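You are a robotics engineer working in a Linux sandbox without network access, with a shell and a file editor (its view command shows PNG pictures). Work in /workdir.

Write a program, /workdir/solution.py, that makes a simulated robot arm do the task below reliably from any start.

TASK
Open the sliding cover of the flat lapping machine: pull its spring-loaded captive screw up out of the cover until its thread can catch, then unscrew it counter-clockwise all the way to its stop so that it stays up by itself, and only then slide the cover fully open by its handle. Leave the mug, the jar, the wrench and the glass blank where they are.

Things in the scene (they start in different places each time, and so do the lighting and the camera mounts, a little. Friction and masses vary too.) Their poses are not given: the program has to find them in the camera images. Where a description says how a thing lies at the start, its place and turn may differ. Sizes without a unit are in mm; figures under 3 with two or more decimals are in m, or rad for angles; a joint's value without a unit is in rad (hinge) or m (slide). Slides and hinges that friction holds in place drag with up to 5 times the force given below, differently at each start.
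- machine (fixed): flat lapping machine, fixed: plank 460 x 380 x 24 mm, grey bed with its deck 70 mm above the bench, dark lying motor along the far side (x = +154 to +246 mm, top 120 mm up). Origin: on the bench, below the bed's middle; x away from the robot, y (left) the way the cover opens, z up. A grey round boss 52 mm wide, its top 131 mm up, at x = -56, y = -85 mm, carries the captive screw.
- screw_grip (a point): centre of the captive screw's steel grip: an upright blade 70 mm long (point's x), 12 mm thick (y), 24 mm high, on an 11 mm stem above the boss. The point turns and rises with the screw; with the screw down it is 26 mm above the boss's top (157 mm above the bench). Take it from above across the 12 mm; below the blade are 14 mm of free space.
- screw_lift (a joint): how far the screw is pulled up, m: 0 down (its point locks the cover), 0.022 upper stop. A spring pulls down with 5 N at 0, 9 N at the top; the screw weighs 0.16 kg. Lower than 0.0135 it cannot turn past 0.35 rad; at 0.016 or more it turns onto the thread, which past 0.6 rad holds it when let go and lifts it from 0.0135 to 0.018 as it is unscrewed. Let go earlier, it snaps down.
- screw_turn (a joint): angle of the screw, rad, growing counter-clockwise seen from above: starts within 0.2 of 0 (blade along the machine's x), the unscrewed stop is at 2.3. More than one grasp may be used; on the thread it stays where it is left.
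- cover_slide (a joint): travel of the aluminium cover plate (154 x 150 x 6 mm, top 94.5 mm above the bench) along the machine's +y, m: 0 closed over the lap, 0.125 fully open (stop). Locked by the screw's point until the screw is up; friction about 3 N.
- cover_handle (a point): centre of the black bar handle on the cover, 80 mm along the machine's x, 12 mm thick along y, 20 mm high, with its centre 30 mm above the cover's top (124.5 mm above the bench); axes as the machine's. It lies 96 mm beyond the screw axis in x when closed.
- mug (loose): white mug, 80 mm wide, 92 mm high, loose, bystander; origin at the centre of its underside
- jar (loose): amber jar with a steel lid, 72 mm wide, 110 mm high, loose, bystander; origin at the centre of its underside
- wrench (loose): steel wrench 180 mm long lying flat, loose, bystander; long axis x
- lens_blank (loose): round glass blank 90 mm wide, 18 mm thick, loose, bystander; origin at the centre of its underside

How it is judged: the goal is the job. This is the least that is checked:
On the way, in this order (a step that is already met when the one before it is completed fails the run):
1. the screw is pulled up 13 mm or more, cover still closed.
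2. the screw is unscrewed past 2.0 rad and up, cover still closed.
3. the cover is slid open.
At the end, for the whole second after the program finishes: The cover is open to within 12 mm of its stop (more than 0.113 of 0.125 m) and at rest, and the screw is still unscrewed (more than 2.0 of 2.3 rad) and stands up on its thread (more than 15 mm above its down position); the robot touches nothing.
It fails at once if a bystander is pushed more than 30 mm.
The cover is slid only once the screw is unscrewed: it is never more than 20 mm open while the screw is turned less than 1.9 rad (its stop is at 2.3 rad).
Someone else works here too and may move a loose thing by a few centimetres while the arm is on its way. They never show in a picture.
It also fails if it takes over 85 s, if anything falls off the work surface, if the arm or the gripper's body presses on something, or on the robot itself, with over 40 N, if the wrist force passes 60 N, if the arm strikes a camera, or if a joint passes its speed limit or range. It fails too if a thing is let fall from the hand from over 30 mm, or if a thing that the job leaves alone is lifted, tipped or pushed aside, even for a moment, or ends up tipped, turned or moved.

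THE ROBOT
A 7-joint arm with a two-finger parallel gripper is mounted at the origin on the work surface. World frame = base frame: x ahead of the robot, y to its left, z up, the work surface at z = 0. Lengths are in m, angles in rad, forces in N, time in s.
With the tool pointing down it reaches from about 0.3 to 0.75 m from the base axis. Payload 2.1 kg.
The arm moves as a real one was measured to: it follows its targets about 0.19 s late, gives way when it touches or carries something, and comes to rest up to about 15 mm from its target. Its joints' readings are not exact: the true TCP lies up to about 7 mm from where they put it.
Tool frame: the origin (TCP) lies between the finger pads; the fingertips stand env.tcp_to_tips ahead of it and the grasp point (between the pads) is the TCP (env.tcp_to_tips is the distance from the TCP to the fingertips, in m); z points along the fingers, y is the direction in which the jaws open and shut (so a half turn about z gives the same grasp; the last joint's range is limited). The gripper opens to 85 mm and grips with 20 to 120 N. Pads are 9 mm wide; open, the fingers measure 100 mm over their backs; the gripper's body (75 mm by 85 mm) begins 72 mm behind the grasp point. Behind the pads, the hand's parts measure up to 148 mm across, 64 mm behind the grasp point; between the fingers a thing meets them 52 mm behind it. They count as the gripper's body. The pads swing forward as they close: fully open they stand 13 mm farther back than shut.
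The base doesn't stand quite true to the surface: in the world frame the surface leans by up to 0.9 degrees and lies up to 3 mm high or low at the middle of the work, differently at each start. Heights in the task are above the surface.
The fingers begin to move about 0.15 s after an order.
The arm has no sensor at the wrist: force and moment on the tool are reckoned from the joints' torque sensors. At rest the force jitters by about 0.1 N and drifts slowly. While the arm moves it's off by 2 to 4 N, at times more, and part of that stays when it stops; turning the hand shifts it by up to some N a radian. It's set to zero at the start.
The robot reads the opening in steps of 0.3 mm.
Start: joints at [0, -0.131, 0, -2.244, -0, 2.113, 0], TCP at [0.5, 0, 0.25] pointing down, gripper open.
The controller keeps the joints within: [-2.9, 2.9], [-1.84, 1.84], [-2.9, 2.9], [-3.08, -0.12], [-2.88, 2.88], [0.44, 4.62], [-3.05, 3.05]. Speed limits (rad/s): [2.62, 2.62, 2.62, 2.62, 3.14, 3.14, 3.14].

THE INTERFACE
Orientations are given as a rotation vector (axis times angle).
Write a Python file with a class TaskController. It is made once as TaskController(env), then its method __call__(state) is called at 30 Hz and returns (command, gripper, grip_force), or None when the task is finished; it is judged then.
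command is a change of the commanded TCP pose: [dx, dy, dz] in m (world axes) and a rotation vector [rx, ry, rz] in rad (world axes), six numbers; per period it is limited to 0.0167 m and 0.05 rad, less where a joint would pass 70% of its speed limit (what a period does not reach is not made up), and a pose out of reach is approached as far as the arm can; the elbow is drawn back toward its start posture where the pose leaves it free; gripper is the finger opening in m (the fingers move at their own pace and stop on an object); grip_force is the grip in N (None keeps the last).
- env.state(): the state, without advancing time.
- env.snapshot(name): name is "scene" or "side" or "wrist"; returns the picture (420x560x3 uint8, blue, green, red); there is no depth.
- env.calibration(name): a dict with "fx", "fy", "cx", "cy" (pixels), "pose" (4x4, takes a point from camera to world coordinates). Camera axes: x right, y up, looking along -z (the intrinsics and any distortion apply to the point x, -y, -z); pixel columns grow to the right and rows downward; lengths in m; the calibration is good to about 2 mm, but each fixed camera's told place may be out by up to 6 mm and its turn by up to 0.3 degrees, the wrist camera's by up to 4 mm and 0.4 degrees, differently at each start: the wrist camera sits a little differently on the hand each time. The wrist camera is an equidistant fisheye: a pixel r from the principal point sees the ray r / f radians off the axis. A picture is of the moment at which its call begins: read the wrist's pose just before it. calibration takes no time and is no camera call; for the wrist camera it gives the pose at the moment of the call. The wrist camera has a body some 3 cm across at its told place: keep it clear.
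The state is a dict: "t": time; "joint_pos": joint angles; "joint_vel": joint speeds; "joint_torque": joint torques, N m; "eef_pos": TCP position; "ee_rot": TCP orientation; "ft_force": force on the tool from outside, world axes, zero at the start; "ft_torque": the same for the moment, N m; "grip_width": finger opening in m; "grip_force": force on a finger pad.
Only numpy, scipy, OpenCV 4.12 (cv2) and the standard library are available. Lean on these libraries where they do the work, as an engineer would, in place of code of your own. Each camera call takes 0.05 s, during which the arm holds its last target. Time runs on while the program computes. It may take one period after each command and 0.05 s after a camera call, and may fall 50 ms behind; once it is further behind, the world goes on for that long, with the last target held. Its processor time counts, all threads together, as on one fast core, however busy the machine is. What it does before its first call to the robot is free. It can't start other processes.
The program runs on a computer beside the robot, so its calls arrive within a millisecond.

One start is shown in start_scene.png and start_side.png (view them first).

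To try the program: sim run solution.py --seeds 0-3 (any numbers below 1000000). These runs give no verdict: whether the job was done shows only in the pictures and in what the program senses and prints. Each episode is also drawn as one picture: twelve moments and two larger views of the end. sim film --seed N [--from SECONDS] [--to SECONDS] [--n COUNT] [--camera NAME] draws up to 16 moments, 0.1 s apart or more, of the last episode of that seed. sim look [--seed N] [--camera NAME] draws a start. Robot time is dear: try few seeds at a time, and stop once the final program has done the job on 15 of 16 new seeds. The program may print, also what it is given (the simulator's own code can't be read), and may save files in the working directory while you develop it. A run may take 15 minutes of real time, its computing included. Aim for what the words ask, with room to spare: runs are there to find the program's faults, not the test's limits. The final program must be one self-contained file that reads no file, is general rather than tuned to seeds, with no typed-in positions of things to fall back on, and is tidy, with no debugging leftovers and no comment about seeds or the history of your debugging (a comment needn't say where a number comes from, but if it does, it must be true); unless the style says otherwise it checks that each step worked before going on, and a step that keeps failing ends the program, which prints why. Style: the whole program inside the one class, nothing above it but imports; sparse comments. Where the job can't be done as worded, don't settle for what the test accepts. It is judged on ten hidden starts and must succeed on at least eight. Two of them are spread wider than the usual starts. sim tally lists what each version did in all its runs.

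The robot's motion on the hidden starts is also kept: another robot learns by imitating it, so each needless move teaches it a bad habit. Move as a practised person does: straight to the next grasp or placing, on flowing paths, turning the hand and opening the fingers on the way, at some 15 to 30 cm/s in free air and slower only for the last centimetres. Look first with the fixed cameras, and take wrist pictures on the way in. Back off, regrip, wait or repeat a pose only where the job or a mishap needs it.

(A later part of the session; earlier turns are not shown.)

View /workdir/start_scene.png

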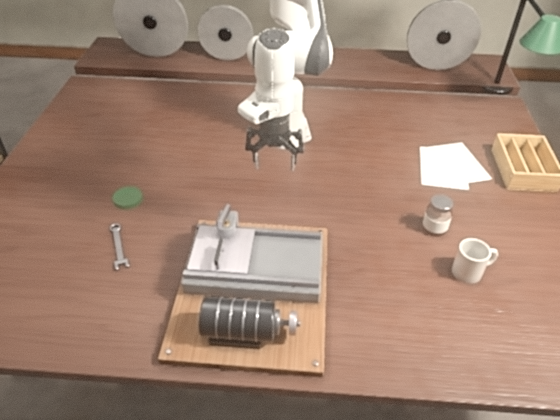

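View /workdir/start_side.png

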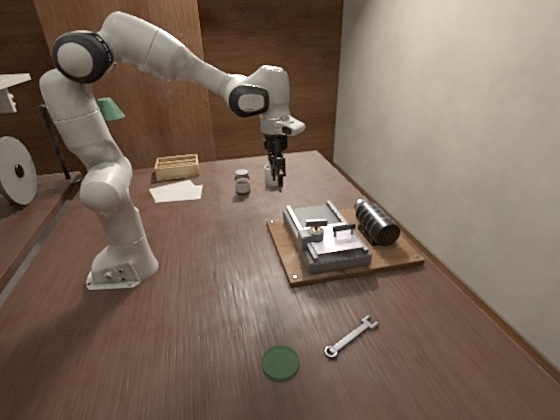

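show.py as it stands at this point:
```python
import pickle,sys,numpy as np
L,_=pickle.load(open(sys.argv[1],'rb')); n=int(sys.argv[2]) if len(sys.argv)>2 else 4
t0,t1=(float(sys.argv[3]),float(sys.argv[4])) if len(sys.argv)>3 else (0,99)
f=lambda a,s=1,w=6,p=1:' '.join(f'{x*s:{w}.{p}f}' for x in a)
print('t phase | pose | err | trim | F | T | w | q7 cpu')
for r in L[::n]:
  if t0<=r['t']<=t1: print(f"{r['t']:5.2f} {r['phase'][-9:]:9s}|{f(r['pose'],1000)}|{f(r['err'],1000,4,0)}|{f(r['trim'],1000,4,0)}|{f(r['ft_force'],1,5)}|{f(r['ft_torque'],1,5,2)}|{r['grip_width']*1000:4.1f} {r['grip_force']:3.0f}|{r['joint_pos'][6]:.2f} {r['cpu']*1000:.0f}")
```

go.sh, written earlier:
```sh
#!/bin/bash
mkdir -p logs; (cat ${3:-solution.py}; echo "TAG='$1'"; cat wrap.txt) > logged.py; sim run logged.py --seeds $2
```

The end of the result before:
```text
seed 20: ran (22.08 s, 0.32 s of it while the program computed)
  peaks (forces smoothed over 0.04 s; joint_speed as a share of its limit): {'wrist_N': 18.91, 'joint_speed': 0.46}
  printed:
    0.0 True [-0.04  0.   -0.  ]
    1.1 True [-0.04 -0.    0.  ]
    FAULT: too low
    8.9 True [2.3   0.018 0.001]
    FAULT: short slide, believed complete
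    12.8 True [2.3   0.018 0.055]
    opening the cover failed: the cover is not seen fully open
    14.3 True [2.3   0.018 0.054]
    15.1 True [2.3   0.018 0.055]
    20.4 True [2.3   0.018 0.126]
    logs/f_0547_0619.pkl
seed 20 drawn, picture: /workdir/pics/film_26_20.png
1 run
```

```bash
cd /workdir; python3 show.py logs/f_0547_0619.pkl 4 2.5 7.5 | cut -c1-175
```

View /workdir/pics/film_26_20.png

```text
t phase | pose | err | trim | F | T | w | q7 cpu
 2.52 asp/until| 475.0   47.1  165.7 -195.1|   0   -0   -2    4   -8    1|   0    3   -0    2   -2  -16| -4.2  -0.1   8.0|-0.52  1.18 -0.09| 9.8  56|0.29 0
 2.65 _up/until| 475.0   47.1  166.0 -195.4|   1   -0   -3    4   -7    1|   0    3   -0    2   -2  -16| -2.9   0.6   3.5|-0.25  0.66 -0.13| 8.2 101|0.29 0
 2.78 _up/until| 475.0   47.1  166.0 -195.6|   1   -0   -3    4   -7    2|   0    3   -0    2   -2  -16| -2.7   1.6   2.6| 0.12  0.64 -0.11| 8.2 101|0.29 0
 2.92 _up/until| 475.0   47.1  166.2 -195.6|   0   -0    0    4   -7    2|   0    3   -0    2   -2  -16| -1.4   1.3  -4.1|-0.08  0.26 -0.11| 8.2 101|0.29 0
 3.05 _up/until| 475.1   47.1  166.8 -195.6|   0   -0   11    4   -7    2|   0    3   -0    2   -2  -16| -0.1   1.5  -7.5| 0.06 -0.00 -0.06| 8.2 101|0.29 0
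 3.18 rew/until| 475.0   47.1  171.1 -195.5|   0   -0   20    4   -8    2|   0    3   -0    2   -2  -16| -0.9   1.0  -8.3| 0.05  0.07 -0.08| 8.2 100|0.29 0
 3.32 rew/until| 475.0   47.2  175.0 -195.4|   1   -0   22    4   -8    1|   0    3   -0    2   -2  -16|  0.9   0.6  -8.2|-0.02 -0.05  0.09| 8.2 100|0.29 0
 3.45 rew/until| 474.9   47.2  176.1 -195.3|   1   -0   20    4   -7    2|   0    3   -0    2   -2  -16|  1.3  -0.1  -7.9|-0.32 -0.09  0.08| 8.2 100|0.29 0
 3.58 rew/until| 474.9   47.2  176.1 -165.9|   1   -0   19    4   -7   -4|   0    3   -0    2   -2  -16|  0.6  -1.1  -8.1|-0.43 -0.07  0.03| 8.2 100|0.26 0
 3.72 rew/until| 474.9   47.1  176.1  -74.7|   1   -0   18    3   -7  -14|   0    3   -0    2   -2  -16|  1.5  -0.8  -8.7|-0.43 -0.09  0.07| 8.2 100|0.17 0
 3.85 rew/until| 475.0   47.0  176.1   63.2|   1   -0   17    2   -7  -11|   0    3   -0    2   -2  -16| -1.8  -1.6  -7.8|-0.66  0.10 -0.21| 8.2 100|0.04 1
 3.98 rew/until| 474.9   46.9  176.1  215.4|   1   -0   17    1   -7    3|   0    3   -0    2   -2  -16| -1.9  -0.1  -7.6|-0.82  0.24 -0.65| 8.2 101|-0.12 0
 4.12 rew/until| 474.8   46.9  176.1  359.0|   1   -0   16    0   -7   26|   0    3   -0    2   -2  -16| -3.0   0.3  -6.0|-1.38  0.40 -1.36| 8.2 109|-0.26 0
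 4.25 rew/until| 475.0   46.8  179.6  524.9|   1   -0   11   -0   -4   27|   0    3   -0    2   -2  -16| -1.4  -2.3  -7.4|-1.14  0.11 -0.11| 8.2 100|-0.43 0
 4.38 rew/until| 475.0   46.7  179.8  705.4|   0    0    8   -1   -4   13|   0    3   -0    2   -2  -16| -5.7  -1.9  -1.8|-1.16  0.57 -0.56| 8.2 101|-0.61 0
 4.52 rew/until| 475.0   46.6  179.9  875.4|   0    0    6   -2   -4   10|   0    3   -0    2   -2  -16| -4.9  -3.9  -3.5|-1.19  0.32 -0.63| 8.2 101|-0.78 0
 4.65 rew/until| 475.1   46.5  180.1 1042.6|   0    0    3   -2   -4    9|   0    3   -0    2   -2  -16| -5.3  -5.2  -2.1|-1.24  0.32 -0.72| 8.2 101|-0.95 1
 4.78 rew/until| 475.2   46.5  180.4 1208.8|   0    0    0   -3   -3   10|   0    3   -0    2   -2  -16| -4.8  -5.1   1.3|-1.37  0.39 -0.50| 8.2 101|-1.11 0
 4.92 rew/until| 475.3   46.4  180.6 1374.6|   0    0   -2   -3   -3   11|   0    3   -0    2   -2  -16| -5.9  -5.2   4.0|-1.16  0.66 -0.57| 8.2 101|-1.28 0
 5.05 rew/until| 475.3   46.4  180.7 1540.2|   0    0   -5   -3   -3   12|   0    3   -0    2   -2  -16| -6.9  -7.0   6.5|-1.33  0.66 -0.91| 8.2 102|-1.44 0
 5.18 rew/until| 475.3   46.4  180.9 1707.2|   0    0   -8   -3   -2   11|   0    3   -0    2   -2  -16| -5.2  -7.9   3.2|-1.23  0.11 -1.07| 8.2 102|-1.61 0
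 5.32 rew/until| 475.5   46.5  181.3 1867.3|  -0    0  -11   -4   -1   18|   0    3   -0    2   -2  -16| -6.6  -8.8  10.8|-1.60  0.75 -0.84| 8.2 103|-1.77 0
 5.45 rew/until| 475.6   46.3  181.4 2000.2|  -0    0  -14   -4   -1   35|   0    3   -0    2   -2  -16| -5.8  -4.0   2.6| 0.20  0.92 -0.69| 8.2 101|-1.90 0
 5.58 rew/until| 475.6   46.5  181.6 2100.2|  -0    0  -17   -4    0   43|   0    3   -0    2   -2  -16| -7.0  -9.0  11.5|-1.48  1.14 -0.77| 8.2 103|-2.00 0
 5.72 rew/until| 475.7   46.4  181.7 2163.5|  -0    0  -21   -4    0   43|   0    3   -0    2   -2  -16| -7.3  -8.6  13.9|-1.19  1.45 -0.92| 8.2 103|-2.06 0
 5.85 ase/until| 475.7   46.4  181.9 2204.2|  -0    0  -23   -4    1  115|   0    3   -0    2   -2  -16| -9.8 -10.2  14.7|-1.34  2.02 -1.40| 8.2 106|-2.11 0
 5.98 ase/until| 475.8   46.4  182.0 2232.1|  -0    0  -23   -4    1   87|   0    3   -0    2   -2  -16| -9.7  -9.9  15.5|-1.24  2.05 -1.68| 8.2 108|-2.13 0
 6.12 ase/until| 475.8   46.5  182.5 2225.6|  -0    0  -23   -4    2   91|   0    3   -0    2   -2  -16| -8.4  -7.4   6.0|-0.83  1.70 -1.49| 8.2 106|-2.13 0
 6.25 ase/until| 475.7   46.5  182.8 2193.5|  -0    0   -6   -4    2   46|   0    3   -0    2   -2  -16| -6.9  -7.8   4.5|-0.89  1.11 -1.22| 8.2 103|-2.09 0
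 6.38 ase/until| 475.7   46.5  182.8 2184.9|   0   -0    1   -4    2   19|   0    3   -0    2   -2  -16| -7.3  -7.9   4.4|-0.97  1.17 -1.11| 8.2 103|-2.09 0
 6.52 ise/until| 475.5   47.2  182.6 2185.8|   0   -1    1   -4    2   18|   0    3   -0    2   -2  -14| -2.1  -7.9   0.9|-0.52  0.03 -0.75|24.1   0|-2.09 0
 6.65 ise/until| 475.4   48.1  182.6 2187.7|   0   -2    1   -4    2   16|   0    3    0    1   -2   -9| -1.8  -8.6   0.7|-0.54  0.02 -0.83|44.0   0|-2.09 0
 6.78 ach/until| 476.5   48.8  183.7 2188.9|  -1   -2    1   -4    4   15|   0    2    0    0   -1   -5| -2.2  -7.9   0.0|-0.52  0.07 -0.74|50.1   0|-2.09 1
 6.92 ach/until| 478.8   49.4  191.2 2189.7|  -3   -3    3   -4    5   15|  -1    2    0   -0   -1   -1| -2.3  -7.7  -1.9|-0.56  0.22 -0.72|50.1   0|-2.09 1
 7.05 ach/until| 480.5   49.6  206.9 2189.6|  -5   -3    5   -5    5   14|  -2    1    1   -0   -1    2| -3.4  -7.9  -0.3|-0.55  0.25 -0.72|50.1   0|-2.09 0
 7.18 ach/until| 482.4   48.2  220.9 2156.0|  -6   -2    4   -7   12   22|  -3    0    1   -0   -1    4| -2.7  -7.2   0.5|-0.50  0.19 -0.68|50.1   0|-2.05 0
 7.32 ach/until| 484.5   45.8  226.0 2057.5|  -4   -0    1   -7   18   33|  -3   -0    1   -1    1    5| -3.6  -6.5  -1.4|-0.47  0.34 -0.63|50.1   0|-1.96 0
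 7.45 ach/until| 486.6   43.7  227.2 1909.4|  -0    1   -0   -5   20   28|  -4    0    1   -1    2    6| -3.1  -5.4   0.6|-0.39  0.15 -0.57|50.1   0|-1.82 0
```

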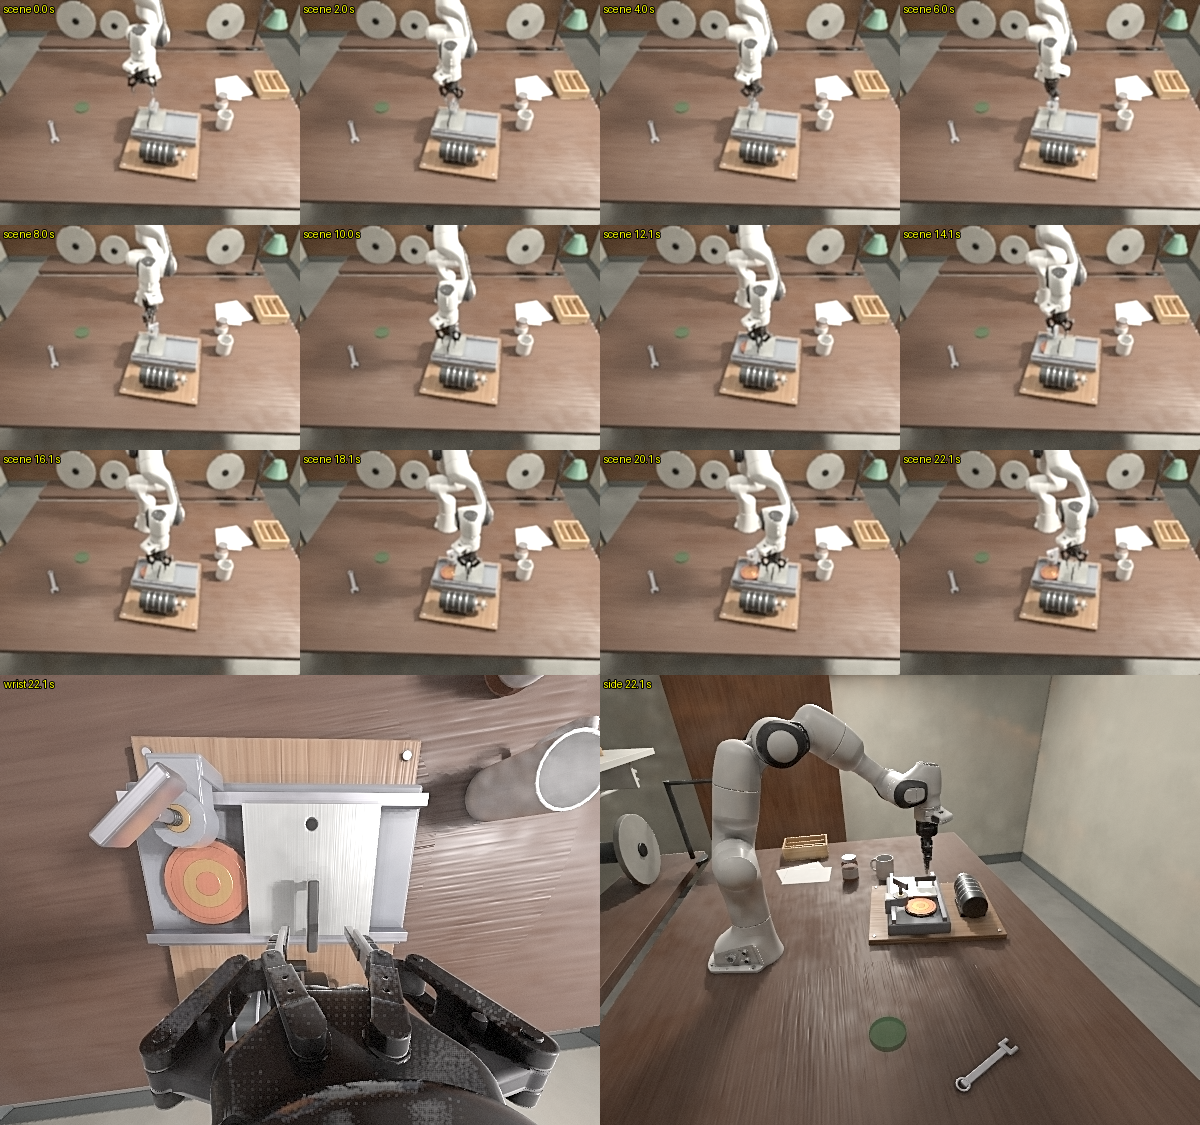

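```bash
cd /workdir; python3 - <<'E'
s=open('solution.py').read()
f=s+'''

_B0=TaskController
class TaskController(_B0):
    n=0
    def pull_up(s,h):
        s.n+=1
        if s.n==1:
            print('FAULT: no pull'); return
        yield from super().pull_up(h)
    def unscrew(s,h):
        if s.n==2:
            print('FAULT: lets go half way')
            s.move([0,0,0,1.2],1.5); yield from s.finish(); raise s.Failure('injected')
        yield from super().unscrew(h-.02*(s.n==1))
    def look(s,wide=False):
        r=super().look(wide); print(round(s.state['t'],1),r,np.round(s.machine[6:],3)); return r
'''
open('fault.py','w').write(f)
E
./go.sh g 21 fault.py; python3 show.py logs/g_* 6 2.5 14 | cut -c1-175
```

```text
seed 21: ran (24.41 s, 0.33 s of it while the program computed)
  peaks (forces smoothed over 0.04 s; joint_speed as a share of its limit): {'wrist_N': 33.32, 'joint_speed': 0.43}
  printed:
    0.0 True [ 0.06  0.   -0.  ]
    1.1 True [ 0.06 -0.   -0.  ]
    FAULT: no pull
    unscrewing failed: the screw does not turn to its stop
    5.2 True [ 0.34 -0.    0.  ]
    5.9 True [ 0.34 -0.    0.  ]
    FAULT: lets go half way
    unscrewing failed: injected
    12.1 True [1.5   0.016 0.   ]
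    12.8 True [1.5   0.016 0.   ]
    18.3 True [2.3   0.018 0.   ]
    22.7 True [2.3   0.018 0.125]
    logs/g_0629_0547.pkl
seed 21 drawn, picture: /workdir/pics/film_27_21.png
1 run
t phase | pose | err | trim | F | T | w | q7 cpu
 2.52 asp/until| 549.1   -9.0  166.2 -310.6|  -2    1   -2    2  -10    1|   1   -1   -0   -0   -2  -16| -3.6   1.6   9.6| 0.76  1.82 -0.26| 9.8  57|0.30 0
 2.73 rew/until| 548.8   -9.0  166.4 -311.7|  -2    1   -2    1  -10    2|   1   -1   -0   -0   -2  -16|  0.7   0.7   3.1| 0.21  0.47 -0.22| 8.2 102|0.30 0
 2.92 rew/until| 548.8   -9.0  166.4 -295.4|  -2    1   -2    1  -10   -1|   1   -1   -0   -0   -2  -16|  0.7  -0.2   2.8| 0.23  0.46 -0.21| 8.2 102|0.28 0
 3.12 rew/until| 548.8   -8.8  166.4 -158.9|  -2    1   -2    1  -10  -15|   1   -1   -0   -0   -2  -16|  0.4   0.1   2.6|-0.14  0.38 -0.25| 8.2 102|0.14 0
 3.33 rew/until| 548.8   -8.7  166.5   59.3|  -2    1   -2   -0  -10    2|   1   -1   -0   -0   -2  -16| -0.7   0.4   4.2|-0.41  1.04 -0.79| 8.2 105|-0.07 0
 3.52 ase/until| 548.7   -8.6  166.5  261.6|  -2    1   -2   -1  -10  199|   1   -1   -0   -0   -2  -16| -3.6   3.1   5.0|-1.28  1.47 -2.16| 8.2 125|-0.28 0
 3.73 ase/until| 548.6   -8.7  166.6  244.3|  -1    0   -2   -1  -10  184|   1   -1   -0   -0   -2  -16| -1.9   2.8   2.4|-1.00  0.86 -1.72| 8.2 118|-0.26 0
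 3.92 ase/until| 548.6   -8.7  166.6  143.8|   0    0   -0   -2  -10   21|   1   -1   -0   -0   -2  -16|  1.1   1.7  -1.1|-0.61  0.02 -1.03| 8.2 107|-0.16 0
 4.12 off/until| 548.8   -8.7  166.0  135.6|  -0    0    0   -2  -10   28|   1   -1   -0   -0   -4  -11|  0.7   1.1   0.5|-0.05  0.23 -0.25|29.1   0|-0.15 0
 4.33 off/until| 549.0   -8.7  166.1  139.5|  -0    0    0   -2   -9   24|   1   -1   -0   -1   -7   -1|  0.9   0.6   0.6|-0.06  0.18 -0.18|50.1   0|-0.16 0
 4.53 off/until| 551.6   -8.7  171.3  148.7|  -3    0    2   -1    1   15|   1   -1   -0   -1   -8    7|  0.2   1.3  -0.3|-0.12  0.12 -0.27|50.1   0|-0.16 0
 4.72 off/until| 555.5   -8.9  192.2  156.5|  -7    0    4   -1   17    7|  -1   -1    0   -1   -8   11|  0.6   1.4  -1.8|-0.30 -0.24 -0.27|50.1   0|-0.17 0
 4.92 off/until| 554.4   -9.0  216.6  161.2|  -6    0    2    0   23    3|  -4   -1    0   -1   -7   13|  1.5   1.7  -0.1|-0.24  0.02 -0.37|50.1   0|-0.18 0
 5.12 off/until| 552.3   -9.0  225.5  163.2|  -3    0    1    0   26    0|  -6   -1    0   -1   -3   13|  1.7   0.5  -0.3|-0.11  0.10 -0.21|50.1   0|-0.18 0
 5.38 ach/until| 550.5   -8.9  225.1  164.0|  -2    0    1    0   20   -0|  -6   -0    1   -1    6   13|  1.9   0.3   0.4|-0.05  0.25 -0.22|50.1   0|-0.18 0
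 5.58 ach/until| 548.6   -8.9  224.4  163.9|   0    0    2    0   13   -2|  -7   -0    1   -1   12   13|  2.0   1.3   0.7|-0.09  0.33 -0.36|50.1   0|-0.18 0
 5.78 ach/until| 547.3   -9.4  224.0  118.3|   1    1   -0    0    8   -4|  -6   -0    2   -1   15   12|  2.1   1.0  -0.2|-0.15  0.21 -0.38|50.1   0|-0.14 0
 6.03 ach/until| 544.4   -9.5  219.2   28.3|   2    1   -4   -0   -1  -28|  -6    0    1   -1   16    9|  1.5   0.2   1.5| 0.11  0.40 -0.20|50.1   0|-0.05 0
 6.22 ach/until| 540.5   -9.4  209.2    2.0|   6    1   -4   -1  -18  -28|  -4    1    1   -1   15   -0|  0.3  -0.2   1.1| 0.08  0.15 -0.03|50.1   0|-0.02 1
 6.42 ach/until| 541.1   -9.3  192.1  -11.3|   5    1   -3   -1  -21  -15|  -2    1    1   -1   14   -8|  0.1   0.3   0.2| 0.00  0.02 -0.05|50.1   0|-0.01 0
 6.62 ach/until| 543.1   -9.3  175.3  -20.4|   3    1   -2   -2  -23   -6|  -0    1    1   -1   12  -12| -0.3   0.3   0.2| 0.01  0.02 -0.03|50.1   0|0.00 0
 6.83 ach/until| 544.7   -9.2  167.3  -25.3|   2    1   -2   -2  -24   -2|   1    2    0   -1    9  -14| -0.3   0.5   1.2| 0.11  0.14 -0.03|50.1   0|0.01 0
 7.03 asp/until| 545.8   -8.9  166.8  -27.1|   1    0   -3   -2  -21    0|   1    2    0   -1    9  -14| -0.1   0.1   1.3| 0.12  0.12  0.02|48.5   0|0.01 0
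 7.22 asp/until| 546.0   -8.7  166.9  -27.5|   0    0   -3   -2  -20    1|   1    2    0   -1    9  -14|  0.3  -0.2   1.2| 0.15  0.20 -0.01|19.1   0|0.01 0
 7.42 _up/until| 546.1   -8.7  167.3  -28.8|   0    0   -3   -2  -19    2|   1    2    0   -1    9  -14| -1.7  -0.4   3.3|-0.09  0.89 -0.04| 8.2 102|0.01 1
 7.62 _up/until| 546.1   -8.7  167.4  -28.9|   0    0   -2   -2  -19    2|   1    2    0   -1    9  -14| -0.4  -0.5  -1.6|-0.08  0.56 -0.04| 8.2 101|0.01 0
 7.83 _up/until| 546.3   -8.7  168.7  -29.1|   0    0   15   -2  -19    2|   1    2    0   -1    9  -14|  2.2  -0.0 -12.7|-0.30 -0.21 -0.24| 8.2 100|0.01 0
 8.03 _up/until| 546.5   -8.6  172.7  -31.8|   0    0   34   -2  -25    5|   1    2    0   -1    9  -14|  2.5   0.4 -18.1|-0.54 -0.70 -0.32| 8.2  99|0.02 0
 8.22 _up/until| 546.5   -8.6  173.2  -33.3|  -0    0   40   -2  -26    6|   1    2    0   -1    9  -14|  1.9   0.4 -17.6|-0.55 -0.69 -0.29| 8.2  99|0.02 0
 8.43 _up/until| 546.6   -8.6  174.3  -33.9|  -0    0   47   -2  -28    7|   1    2    0   -1    9  -14|  2.4   0.2 -20.5|-0.54 -0.97 -0.24| 8.2  99|0.02 0
 8.62 rew/until| 546.7   -8.6  186.0  -34.2|  -0    0   40   -1  -31    7|   1    2    0   -1    9  -14|  0.1  -0.7 -11.7|-0.25  0.02 -0.07| 8.2 100|0.02 0
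 8.82 rew/until| 546.5   -8.6  190.0  -34.1|  -0    0   36   -1  -29    7|   1    2    0   -1    9  -14|  4.5  -0.7 -19.7|-0.24 -1.20 -0.11| 8.0 105|0.02 0
 9.03 rew/until| 546.5   -8.6  190.0   -2.2|  -0    0   36   -1  -29   -2|   1    2    0   -1    9  -14|  3.6  -0.4 -20.1|-0.68 -1.32 -0.21| 8.0 105|-0.01 0
 9.22 rew/until| 546.5   -8.9  190.0  150.0|  -0    0   36   -2  -29  -14|   1    2    0   -1    9  -14|  5.3   0.3 -19.7|-0.91 -1.13 -0.50| 8.0 105|-0.17 0
 9.43 rew/until| 546.5   -9.3  190.0  371.6|  -0    1   36   -1  -29   -2|   1    2    0   -1    9  -14|  5.3  -1.2 -20.6|-0.98 -1.73 -0.19| 8.0 105|-0.39 0
 9.62 rew/until| 546.6   -9.7  190.0  607.9|  -0    1   36   -1  -29    1|   1    2    0   -1    9  -14|  7.0  -1.7 -22.3|-1.23 -2.29 -0.22| 8.0 105|-0.63 0
 9.82 rew/until| 546.9  -10.1  190.0  845.2|  -0    2   36   -1  -29    4|   1    2    0   -1    9  -14|  5.7  -1.2 -24.2|-1.42 -2.87 -0.44| 8.0 104|-0.86 0
10.03 rew/until| 547.3  -10.3  190.0 1036.6|  -1    2   36   -0  -29   30|   1    2    0   -1    9  -14|  7.5   0.2 -22.2|-1.71 -2.39 -0.51| 8.0 104|-1.05 0
10.22 rew/until| 547.4  -10.4  190.0 1120.1|  -1    2   36   -0  -29   46|   1    2    0   -1    9  -14|  6.4  -1.0 -23.1|-1.54 -2.66 -0.42| 8.0 104|-1.14 0
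10.43 ase/until| 547.4  -10.4  190.0 1137.5|  -1    2   36   -0  -29   36|   1    2    0   -1    9  -14|  6.9  -0.9 -23.5|-1.43 -2.67 -0.33| 8.0 104|-1.16 0
10.62 ase/until| 547.5  -10.5  189.5 1138.7|  -1    2   36   -0  -29   33|   1    2    0   -1    9  -14|  2.2   0.1 -10.2|-0.93 -0.88 -0.24| 8.0 106|-1.16 0
10.82 ase/until| 547.5  -10.8  182.7 1134.9|  -0    0    9   -0  -26    1|   1    2    0   -1    9  -14| -2.2   2.7  -1.3|-0.05  0.42 -0.29| 8.0 107|-1.15 0
11.03 off/until| 547.7  -10.7  183.4 1134.4|  -0    0    7   -0  -24    0|   1    2    1   -1    6  -14| -1.0   1.7   1.7|-0.37  0.13 -0.35|23.9   0|-1.15 0
11.22 off/until| 548.8  -10.8  187.4 1134.4|  -1    0    3   -0  -17    0|   0    2    3   -1   -2  -14| -0.7   1.9   0.4|-0.30 -0.02 -0.37|49.8   0|-1.15 0
11.43 off/until| 550.4  -10.8  193.4 1134.4|  -3    0   -0    0   -6    0|  -1    2    3   -1   -5  -14| -0.2   1.5  -0.4|-0.20 -0.01 -0.24|50.1   0|-1.15 0
11.62 off/until| 552.7  -10.9  205.1 1134.4|  -5    0    0    1   13    0|  -2    2    3   -1   -5  -13| -0.7   1.7  -0.7|-0.18 -0.15 -0.36|50.1   0|-1.15 0
11.82 off/until| 551.2  -10.9  219.1 1134.3|  -4    1    1    1   19    0|  -4    2    3   -1   -4  -13| -0.5   1.0  -0.2|-0.10 -0.08 -0.18|50.1   0|-1.15 0
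12.03 off/until| 549.4  -10.9  226.0 1134.3|  -2    0    0    1   20    0|  -5    2    3   -1    1  -13|  0.0   0.6  -0.3|-0.06  0.01 -0.07|50.1   0|-1.15 0
12.28 ach/until| 547.7  -10.9  226.0 1134.3|  -0    0    0    1   15    0|  -6    3    3   -0    7  -13|  0.6   1.0  -0.1|-0.16  0.10 -0.11|50.1   0|-1.15 0
12.47 ach/until| 546.3  -10.8  225.5 1134.3|   1    0    1    1   10    0|  -5    3    3    0   12  -13|  1.5   1.6  -0.0|-0.22  0.16 -0.13|50.1   0|-1.15 0
12.68 ach/until| 545.4  -10.7  225.6 1134.1|   2    0    1    1    6    0|  -5    3    4    1   15  -13|  1.1   1.3   0.5|-0.23  0.22 -0.10|50.1   0|-1.15 1
12.93 ach/until| 545.0  -10.0  225.7 1133.3|   2    0   -1    1    4   -0|  -4    3    4    1   17  -13|  0.4   1.1   0.9|-0.25  0.18 -0.16|50.1   0|-1.15 0
13.12 ach/until| 544.7   -9.8  223.8 1133.1|   2    0   -4    1    1   -1|  -3    3    3    1   18  -13|  0.4   0.9   1.8|-0.26  0.27 -0.08|50.1   0|-1.15 0
13.32 ach/until| 542.7   -9.7  212.3 1132.9|   4    0   -5    0  -18   -0|  -2    3    3    1   17  -14| -0.2   1.5   1.1|-0.28  0.11 -0.24|50.1   0|-1.15 0
13.53 ach/until| 544.2   -9.6  195.5 1132.8|   3   -0   -5   -0  -25   -0|  -0    3    3    1   16  -14|  0.2   0.6   0.8|-0.25  0.18 -0.10|50.1   0|-1.15 0
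13.72 ach/until| 545.7   -9.5  184.9 1132.8|   2   -0   -4   -0  -28   -0|   1    3    2    1   12  -14|  1.5   1.0  -0.0|-0.22  0.22 -0.01|50.1   0|-1.15 0
13.93 asp/until| 547.1   -9.4  183.7 1132.7|   0   -0   -4   -0  -24   -0|   1    3    2    1   11  -14|  0.6  -0.0   0.7|-0.11  0.12  0.05|50.1   0|-1.15 1
```

```bash
cd /workdir; sed -n 1,335p solution.py; awk 'length>120' solution.py
```

```text
import cv2
import numpy as np
from scipy.ndimage import gaussian_filter1d
from scipy.spatial.transform import Rotation


class TaskController:
    """Pulls up and unscrews the captive screw, then slides the lapping machine's cover open."""

    class Failure(Exception):
        pass

    # The machine's state vector: position (0-2), lean (3-4), then these.
    YAW, TURN, LIFT, SLIDE = 5, 6, 7, 8
    BASE, COVER, SCREW = 0, 1, 2
    # Part, two corners in mm (inset where rounded), faces whose edges are matched (1: top, 2: top and bottom).
    BOXES = (
        (BASE, (-170, -190, 0), (290, 190, 24), 2),      # plank
        (BASE, (-105, -175, 24), (105, 175, 67), 2),     # bed
        (BASE, (-90, -171, 70), (-76, 171, 87), 1),      # near rail
        (BASE, (76, -171, 70), (90, 171, 87), 1),        # far rail
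        (BASE, (-111, -110, 100), (-56, -60, 125), 1),   # bracket of the boss
        (BASE, (-78, -108, 100), (-34, -62, 130), 0),    # boss
        (BASE, (154, -90, 24), (246, 80, 115), 0),       # motor
        (COVER, (-77, -161, 88.5), (77, -10, 94.5), 1),  # plate
        (COVER, (1, -90.4, 115), (79, -79.6, 134), 2),   # handle
        (SCREW, (-34, -5.3, 145), (34, 5.3, 169), 2),    # blade
    )
    AXIS = (-0.056, -0.085, 0.0)
    # Both are held 4 mm above their centres, which keeps the fingertips clear below.
    BLADE_HOLD, HANDLE_HOLD = (0.0, 0.0, 0.161), (0.040, -0.085, 0.1285)
    TURN_STOP, SLIDE_STOP, PULL = 2.3, 0.125, 0.020
    OPENING, CLEARANCE = 0.05, 0.043
    WRIST_RANGE, STIFFNESS = 2.92, 440.0
    DT, LAG = 1 / 30, 0.22
    MATCH, TRIES = 0.42, 3

    def __init__(self, env):
        self.env = env
        self.edges, self.parts = self.model_edges()
        self.state = env.state()
        self.origin = np.append(self.state["eef_pos"], 0.0)
        self.strokes = []
        self.target_pos, self.target_rot = self.origin[:3].copy(), self.hand_rot(0.0)
        self.trim = np.zeros(6)
        self.opening, self.force = 0.085, 40.0
        self.holding = False
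        self.guard(25.0)
        self.machine, self.turn_range, self.seen_open = np.zeros(9), (-0.2, 0.2), False
        self.job = self.run()

    def __call__(self, state):
        self.state = state
        try:
            next(self.job)
        except StopIteration:
            return None
        except self.Failure as why:
            print("Stopped:", why)
            return None
        return self.servo(), self.opening, self.force

    # ---- The job

    def run(self):
        self.locate()
        self.look(wide=True)
        yield
        yield from self.attempt("unscrewing", self.free_screw)
        yield from self.attempt("opening the cover", self.open_cover)
        yield from self.finish()

    def attempt(self, name, step):
        for _ in range(self.TRIES):
            try:
                return (yield from step())
            except self.Failure as why:
                print(f"{name} failed: {why}")
            yield from self.back_off()
        raise self.Failure(f"{name} failed {self.TRIES} times")

    def free_screw(self):
        yield from self.reach(self.blade_pose, self.TURN_STOP + 0.05 - self.machine[self.TURN])
        yield from self.grasp(100.0)
        down = self.pose()[2] - self.machine[self.LIFT]
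        self.turn_range = (-0.2, self.TURN_STOP)
        yield from self.pull_up(down + self.PULL)
        yield from self.unscrew(down + self.PULL)
        self.machine[[self.TURN, self.LIFT]] = self.TURN_STOP, self.thread(self.TURN_STOP)
        yield from self.release(down + self.machine[self.LIFT])
        if self.pose()[2] - down < 0.0145:
            raise self.Failure("the thread does not hold the screw up")
        self.turn_range = None
        yield from self.rise(0.3)

    def open_cover(self):
        if self.seen_open:
            return
        yield from self.reach(self.handle_pose, 0.0)
        yield from self.grasp(60.0)
        yield from self.slide()
        yield from self.release()
        yield from self.rise(0.6)
        self.look()
        if not self.seen_open:
            raise self.Failure("the cover is not seen fully open")

    def blade_pose(self):
        return np.append(self.point(self.SCREW, self.BLADE_HOLD), self.machine[self.YAW] + self.machine[self.TURN])

    def handle_pose(self):
        return np.append(self.point(self.COVER, self.HANDLE_HOLD), self.machine[self.YAW])

    def thread(self, turn):
        return np.interp(turn, [0.45, 0.6, self.TURN_STOP], [0.0, 0.0135, 0.018])

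    def half_turns(self, pose, sweep):
        """The nearest equivalent grasp from which the last joint can turn on by the sweep."""
        options = np.pi * np.arange(-2, 3)
        joint = np.arctan2(pose[1], pose[0]) - pose[3] - options
        excess = np.maximum(np.maximum(joint, sweep - joint) - self.WRIST_RANGE, 0)
        cost = abs(pose[3] + options - self.goal()[3]) + 1000 * excess
        return np.array([0, 0, 0, options[cost.argmin()]])

    def reach(self, aim, sweep):
        """Arcs over the screw and down onto the grasp, corrected by a wrist picture on the way."""
        flip = self.half_turns(aim(), sweep)
        step = aim() + flip - self.goal()
        drop = min(self.blade_pose()[2] + self.CLEARANCE, self.goal()[2]) - aim()[2]
        across = 0.5 + max(np.linalg.norm(step[:2]) / 0.25, abs(step[3]) / 1.35, 0.25)
        self.opening = self.OPENING
        self.move(step * [1, 1, 0, 1], across)
        self.move([0, 0, step[2] + drop, 0], across + 0.25)
        yield from self.wait(across - 0.3)
        self.move([0, 0, -drop, 0], 1.0)
        self.guard(13.0)
        yield from self.wait(0.15)
        if not self.look():
            raise self.Failure("the wrist picture does not match the machine")
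        yield
        self.move(aim() + flip - self.goal(), 0.5)
        yield from self.wait(0.85)
        if not (yield from self.until(lambda: np.linalg.norm(self.error()[:3]) < 0.005, 2.0)):
            raise self.Failure("the hand does not reach the grasp")

    def grasp(self, force):
        self.opening, self.force = 0.0, force
        self.holding = True
        self.guard(32.0)
        closed = yield from self.until(lambda: self.state["grip_force"] > 0.7 * force, 1.5)
        if not closed or not self.gripping():
            raise self.Failure(f"the fingers closed to {1000 * self.state['grip_width']:.0f} mm, not on the 12 mm bar")

    def gripping(self):
        return 0.006 < self.state["grip_width"] < 0.016

    def keep_height(self, height):
        self.origin[2] += 3.0 * (height - self.pose()[2]) * self.DT

    def pull_up(self, height):
        def up():
            return self.pose()[2] > height - 0.003

        # The command leads by what the arm gives way under the spring.
        self.move([0, 0, height - self.pose()[2] + 11.0 / self.STIFFNESS, 0], 0.6)
        yield from self.until(up, 0.6 + self.LAG)
        if not (yield from self.until(up, 3.0, lambda: self.keep_height(height))):
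            raise self.Failure("the screw does not come up")

    def unscrew(self, height):
        left = self.TURN_STOP - self.machine[self.TURN]
        stop = self.pose()[3] + left
        duration = 0.5 + abs(left) / 1.25
        drags = [-self.state["ft_torque"][2]]

        def turning():
            self.keep_height(height)
            if self.pose()[3] < stop - 0.05:
                drags.append(-self.state["ft_torque"][2])

        def blocked():
            extra = -self.state["ft_torque"][2] - np.median(drags[-15:])
            return extra > (0.45 if self.pose()[3] > stop + 0.02 else 1.3)

        self.move([0, 0, 0, left], duration)
        self.move([0, 0, 0, 0.35], 1.6, delay=duration - 0.5)
        stopped = yield from self.until(blocked, duration + 1.4, turning)
        if not stopped or not self.gripping() or self.pose()[3] < stop - 0.05:
            raise self.Failure("the screw does not turn to its stop")

    def slide(self):
        along = np.append(self.frames(self.machine)[0][self.BASE][:, 1], 0.0)
        left = self.SLIDE_STOP - self.machine[self.SLIDE]
        stop = self.pose() @ along + left
        duration = 0.5 + abs(left) / 0.15
        drags = []

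        def push():
            return -self.state["ft_force"] @ along[:3]

        def feel():
            drags.append(push())

        self.move(along * (left - 0.006), duration)
        yield from self.until(lambda: False, duration - 0.5, feel)
        feel()
        self.move(along * np.median(drags[-6:]) / self.STIFFNESS, 0.6)
        self.move(along * 0.06, 2.5, delay=0.25)
        arrived = yield from self.until(lambda: self.pose() @ along > stop - 0.007, 3.0, feel)
        if arrived:
            arrived = yield from self.until(lambda: push() > np.median(drags[-5:]) + 3.0, 1.5)
        self.machine[self.SLIDE] = min(self.SLIDE_STOP + self.pose() @ along - stop, self.SLIDE_STOP)
        if not arrived or not self.gripping():
            raise self.Failure("the cover does not slide to its stop")

    def release(self, height=None):
        """Takes the strain out of the arm first, so that it does not spring away as the fingers open."""
        self.halt()
        here = self.pose()
        if height is not None:
            here[2] = height
        self.move(here - self.goal(), 0.3)
        yield from self.wait(0.4)
        self.opening = self.OPENING
        if not (yield from self.until(lambda: self.state["grip_width"] > 0.016, 1.5)):
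            raise self.Failure("the fingers do not open")
        self.holding = False

    def rise(self, seconds):
        self.move([0, 0, self.CLEARANCE, 0], 0.6)
        yield from self.wait(seconds)

    def back_off(self):
        self.guard(np.inf)
        yield from self.release()
        above = self.point(self.BASE, self.BLADE_HOLD)[2] + self.PULL + self.CLEARANCE
        self.move([0, 0, above - self.goal()[2], 0], 0.9)
        yield from self.finish()
        self.guard(25.0)
        self.look(wide=True)
        yield

    # ---- Motion: the path (x, y, z, yaw) is a sum of overlapping smooth strokes

    @staticmethod
    def hand_rot(yaw):
        return Rotation.from_euler("xz", [np.pi, yaw])

    def move(self, step, duration, delay=0.0):
        self.strokes.append((self.state["t"] + delay, duration, np.array(step, float)))

    def halt(self):
        self.origin, self.strokes = self.path(self.state["t"]), []

    def path(self, t):
        def ramp(u):
            return u - 0.5 if u > 1 else max(u, 0) ** 3 * (1 - u / 2)

        p = self.origin.copy()
        for start, duration, step in self.strokes:
            ease, since = min(duration / 2, 0.5), min(t - start, duration)
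            cruise = duration - ease
            p += step * ease / cruise * (ramp(since / ease) - ramp((since - cruise) / ease))
        return p

    def goal(self):
        return self.path(np.inf)

    def error(self):
        p = self.path(self.state["t"] - self.LAG)
        turn = self.hand_rot(p[3]) * Rotation.from_rotvec(self.state["ee_rot"]).inv()
        return np.append(p[:3] - self.state["eef_pos"], turn.as_rotvec())

    def pose(self):
        return self.path(self.state["t"] - self.LAG) - self.error()[[0, 1, 2, 5]]

    def servo(self):
        t = self.state["t"]
        if not self.holding:
            # The trim learns the arm's standing error, so it slows on axes that are moving.
            speed = abs(self.path(t) - self.path(t - 2 * self.LAG)) / (2 * self.LAG)
            busy = np.array([*speed[:3], *[np.linalg.norm(speed[:3])] * 2, 0.1 * speed[3]]) / 0.03
            self.trim += 2.0 * self.error() * self.DT / (1 + busy**2)
        p = self.path(t + self.DT)
        shift = p[:3] + self.trim[:3] - self.target_pos
        turn = (Rotation.from_rotvec(self.trim[3:]) * self.hand_rot(p[3]) * self.target_rot.inv()).as_rotvec()
        shift /= max(1.0, np.linalg.norm(shift) / 0.0165)
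        turn /= max(1.0, np.linalg.norm(turn) / 0.0495)
        self.target_pos += shift
        self.target_rot = Rotation.from_rotvec(turn) * self.target_rot
        return np.append(shift, turn)

    def guard(self, limit):
        self.tare, self.force_limit = self.state["ft_force"].copy(), limit

    def until(self, done, seconds, meanwhile=lambda: None):
        end = self.state["t"] + seconds
        while not done():
            if self.state["t"] >= end:
                return False
            if np.linalg.norm(self.state["ft_force"] - self.tare) > self.force_limit:
                raise self.Failure("the hand meets too much force")
            meanwhile()
            yield
        return True

    def wait(self, seconds):
        yield from self.until(lambda: False, seconds)

    def finish(self):
        yield from self.wait(max(start + duration for start, duration, _ in self.strokes) + self.LAG - self.state["t"])

    # ---- Vision: a model of the machine's edges is fitted to the pictures

    def locate(self):
        spread = [0.02, 0.02, 0.004, 0.005, 0.005, 0.08, 0, 0, 0]
        for _ in range(self.TRIES):
            views = [self.picture("scene"), self.picture("side")]
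            self.machine, match = self.best_fit(views, self.search(views[0]), 0.015, spread, ((4, 3, 2), (2, 1.5, 1, 1)))
            if match > self.MATCH:
                return
        raise self.Failure("the fixed cameras do not find the machine")

    def look(self, wide=False):
        """Refines the machine's state from a wrist picture; says whether the picture matched."""
        view = self.picture("wrist")
        spread = np.array([0.007, 0.007, 0.005, 0.008, 0.008, 0.02, 0, 0, 0])
        m, _ = self.best_fit([view], self.machine, 0.012 if wide else 0, spread, ((7, 5, 4, 3, 2),))
        if self.turn_range:
            m[self.TURN] = self.blade_turn(view, m)
            m[self.LIFT] = self.thread(m[self.TURN])
        else:
            m[self.SLIDE] = self.cover_slide(view, m)
            spread[self.SLIDE] = 0.003
        m, match = self.fit([view], m, spread, ((3, 2, 1.5, 1, 1),))
            self.machine, match = self.best_fit(views, self.search(views[0]), 0.015, spread, ((4, 3, 2), (2, 1.5, 1, 1)))
```

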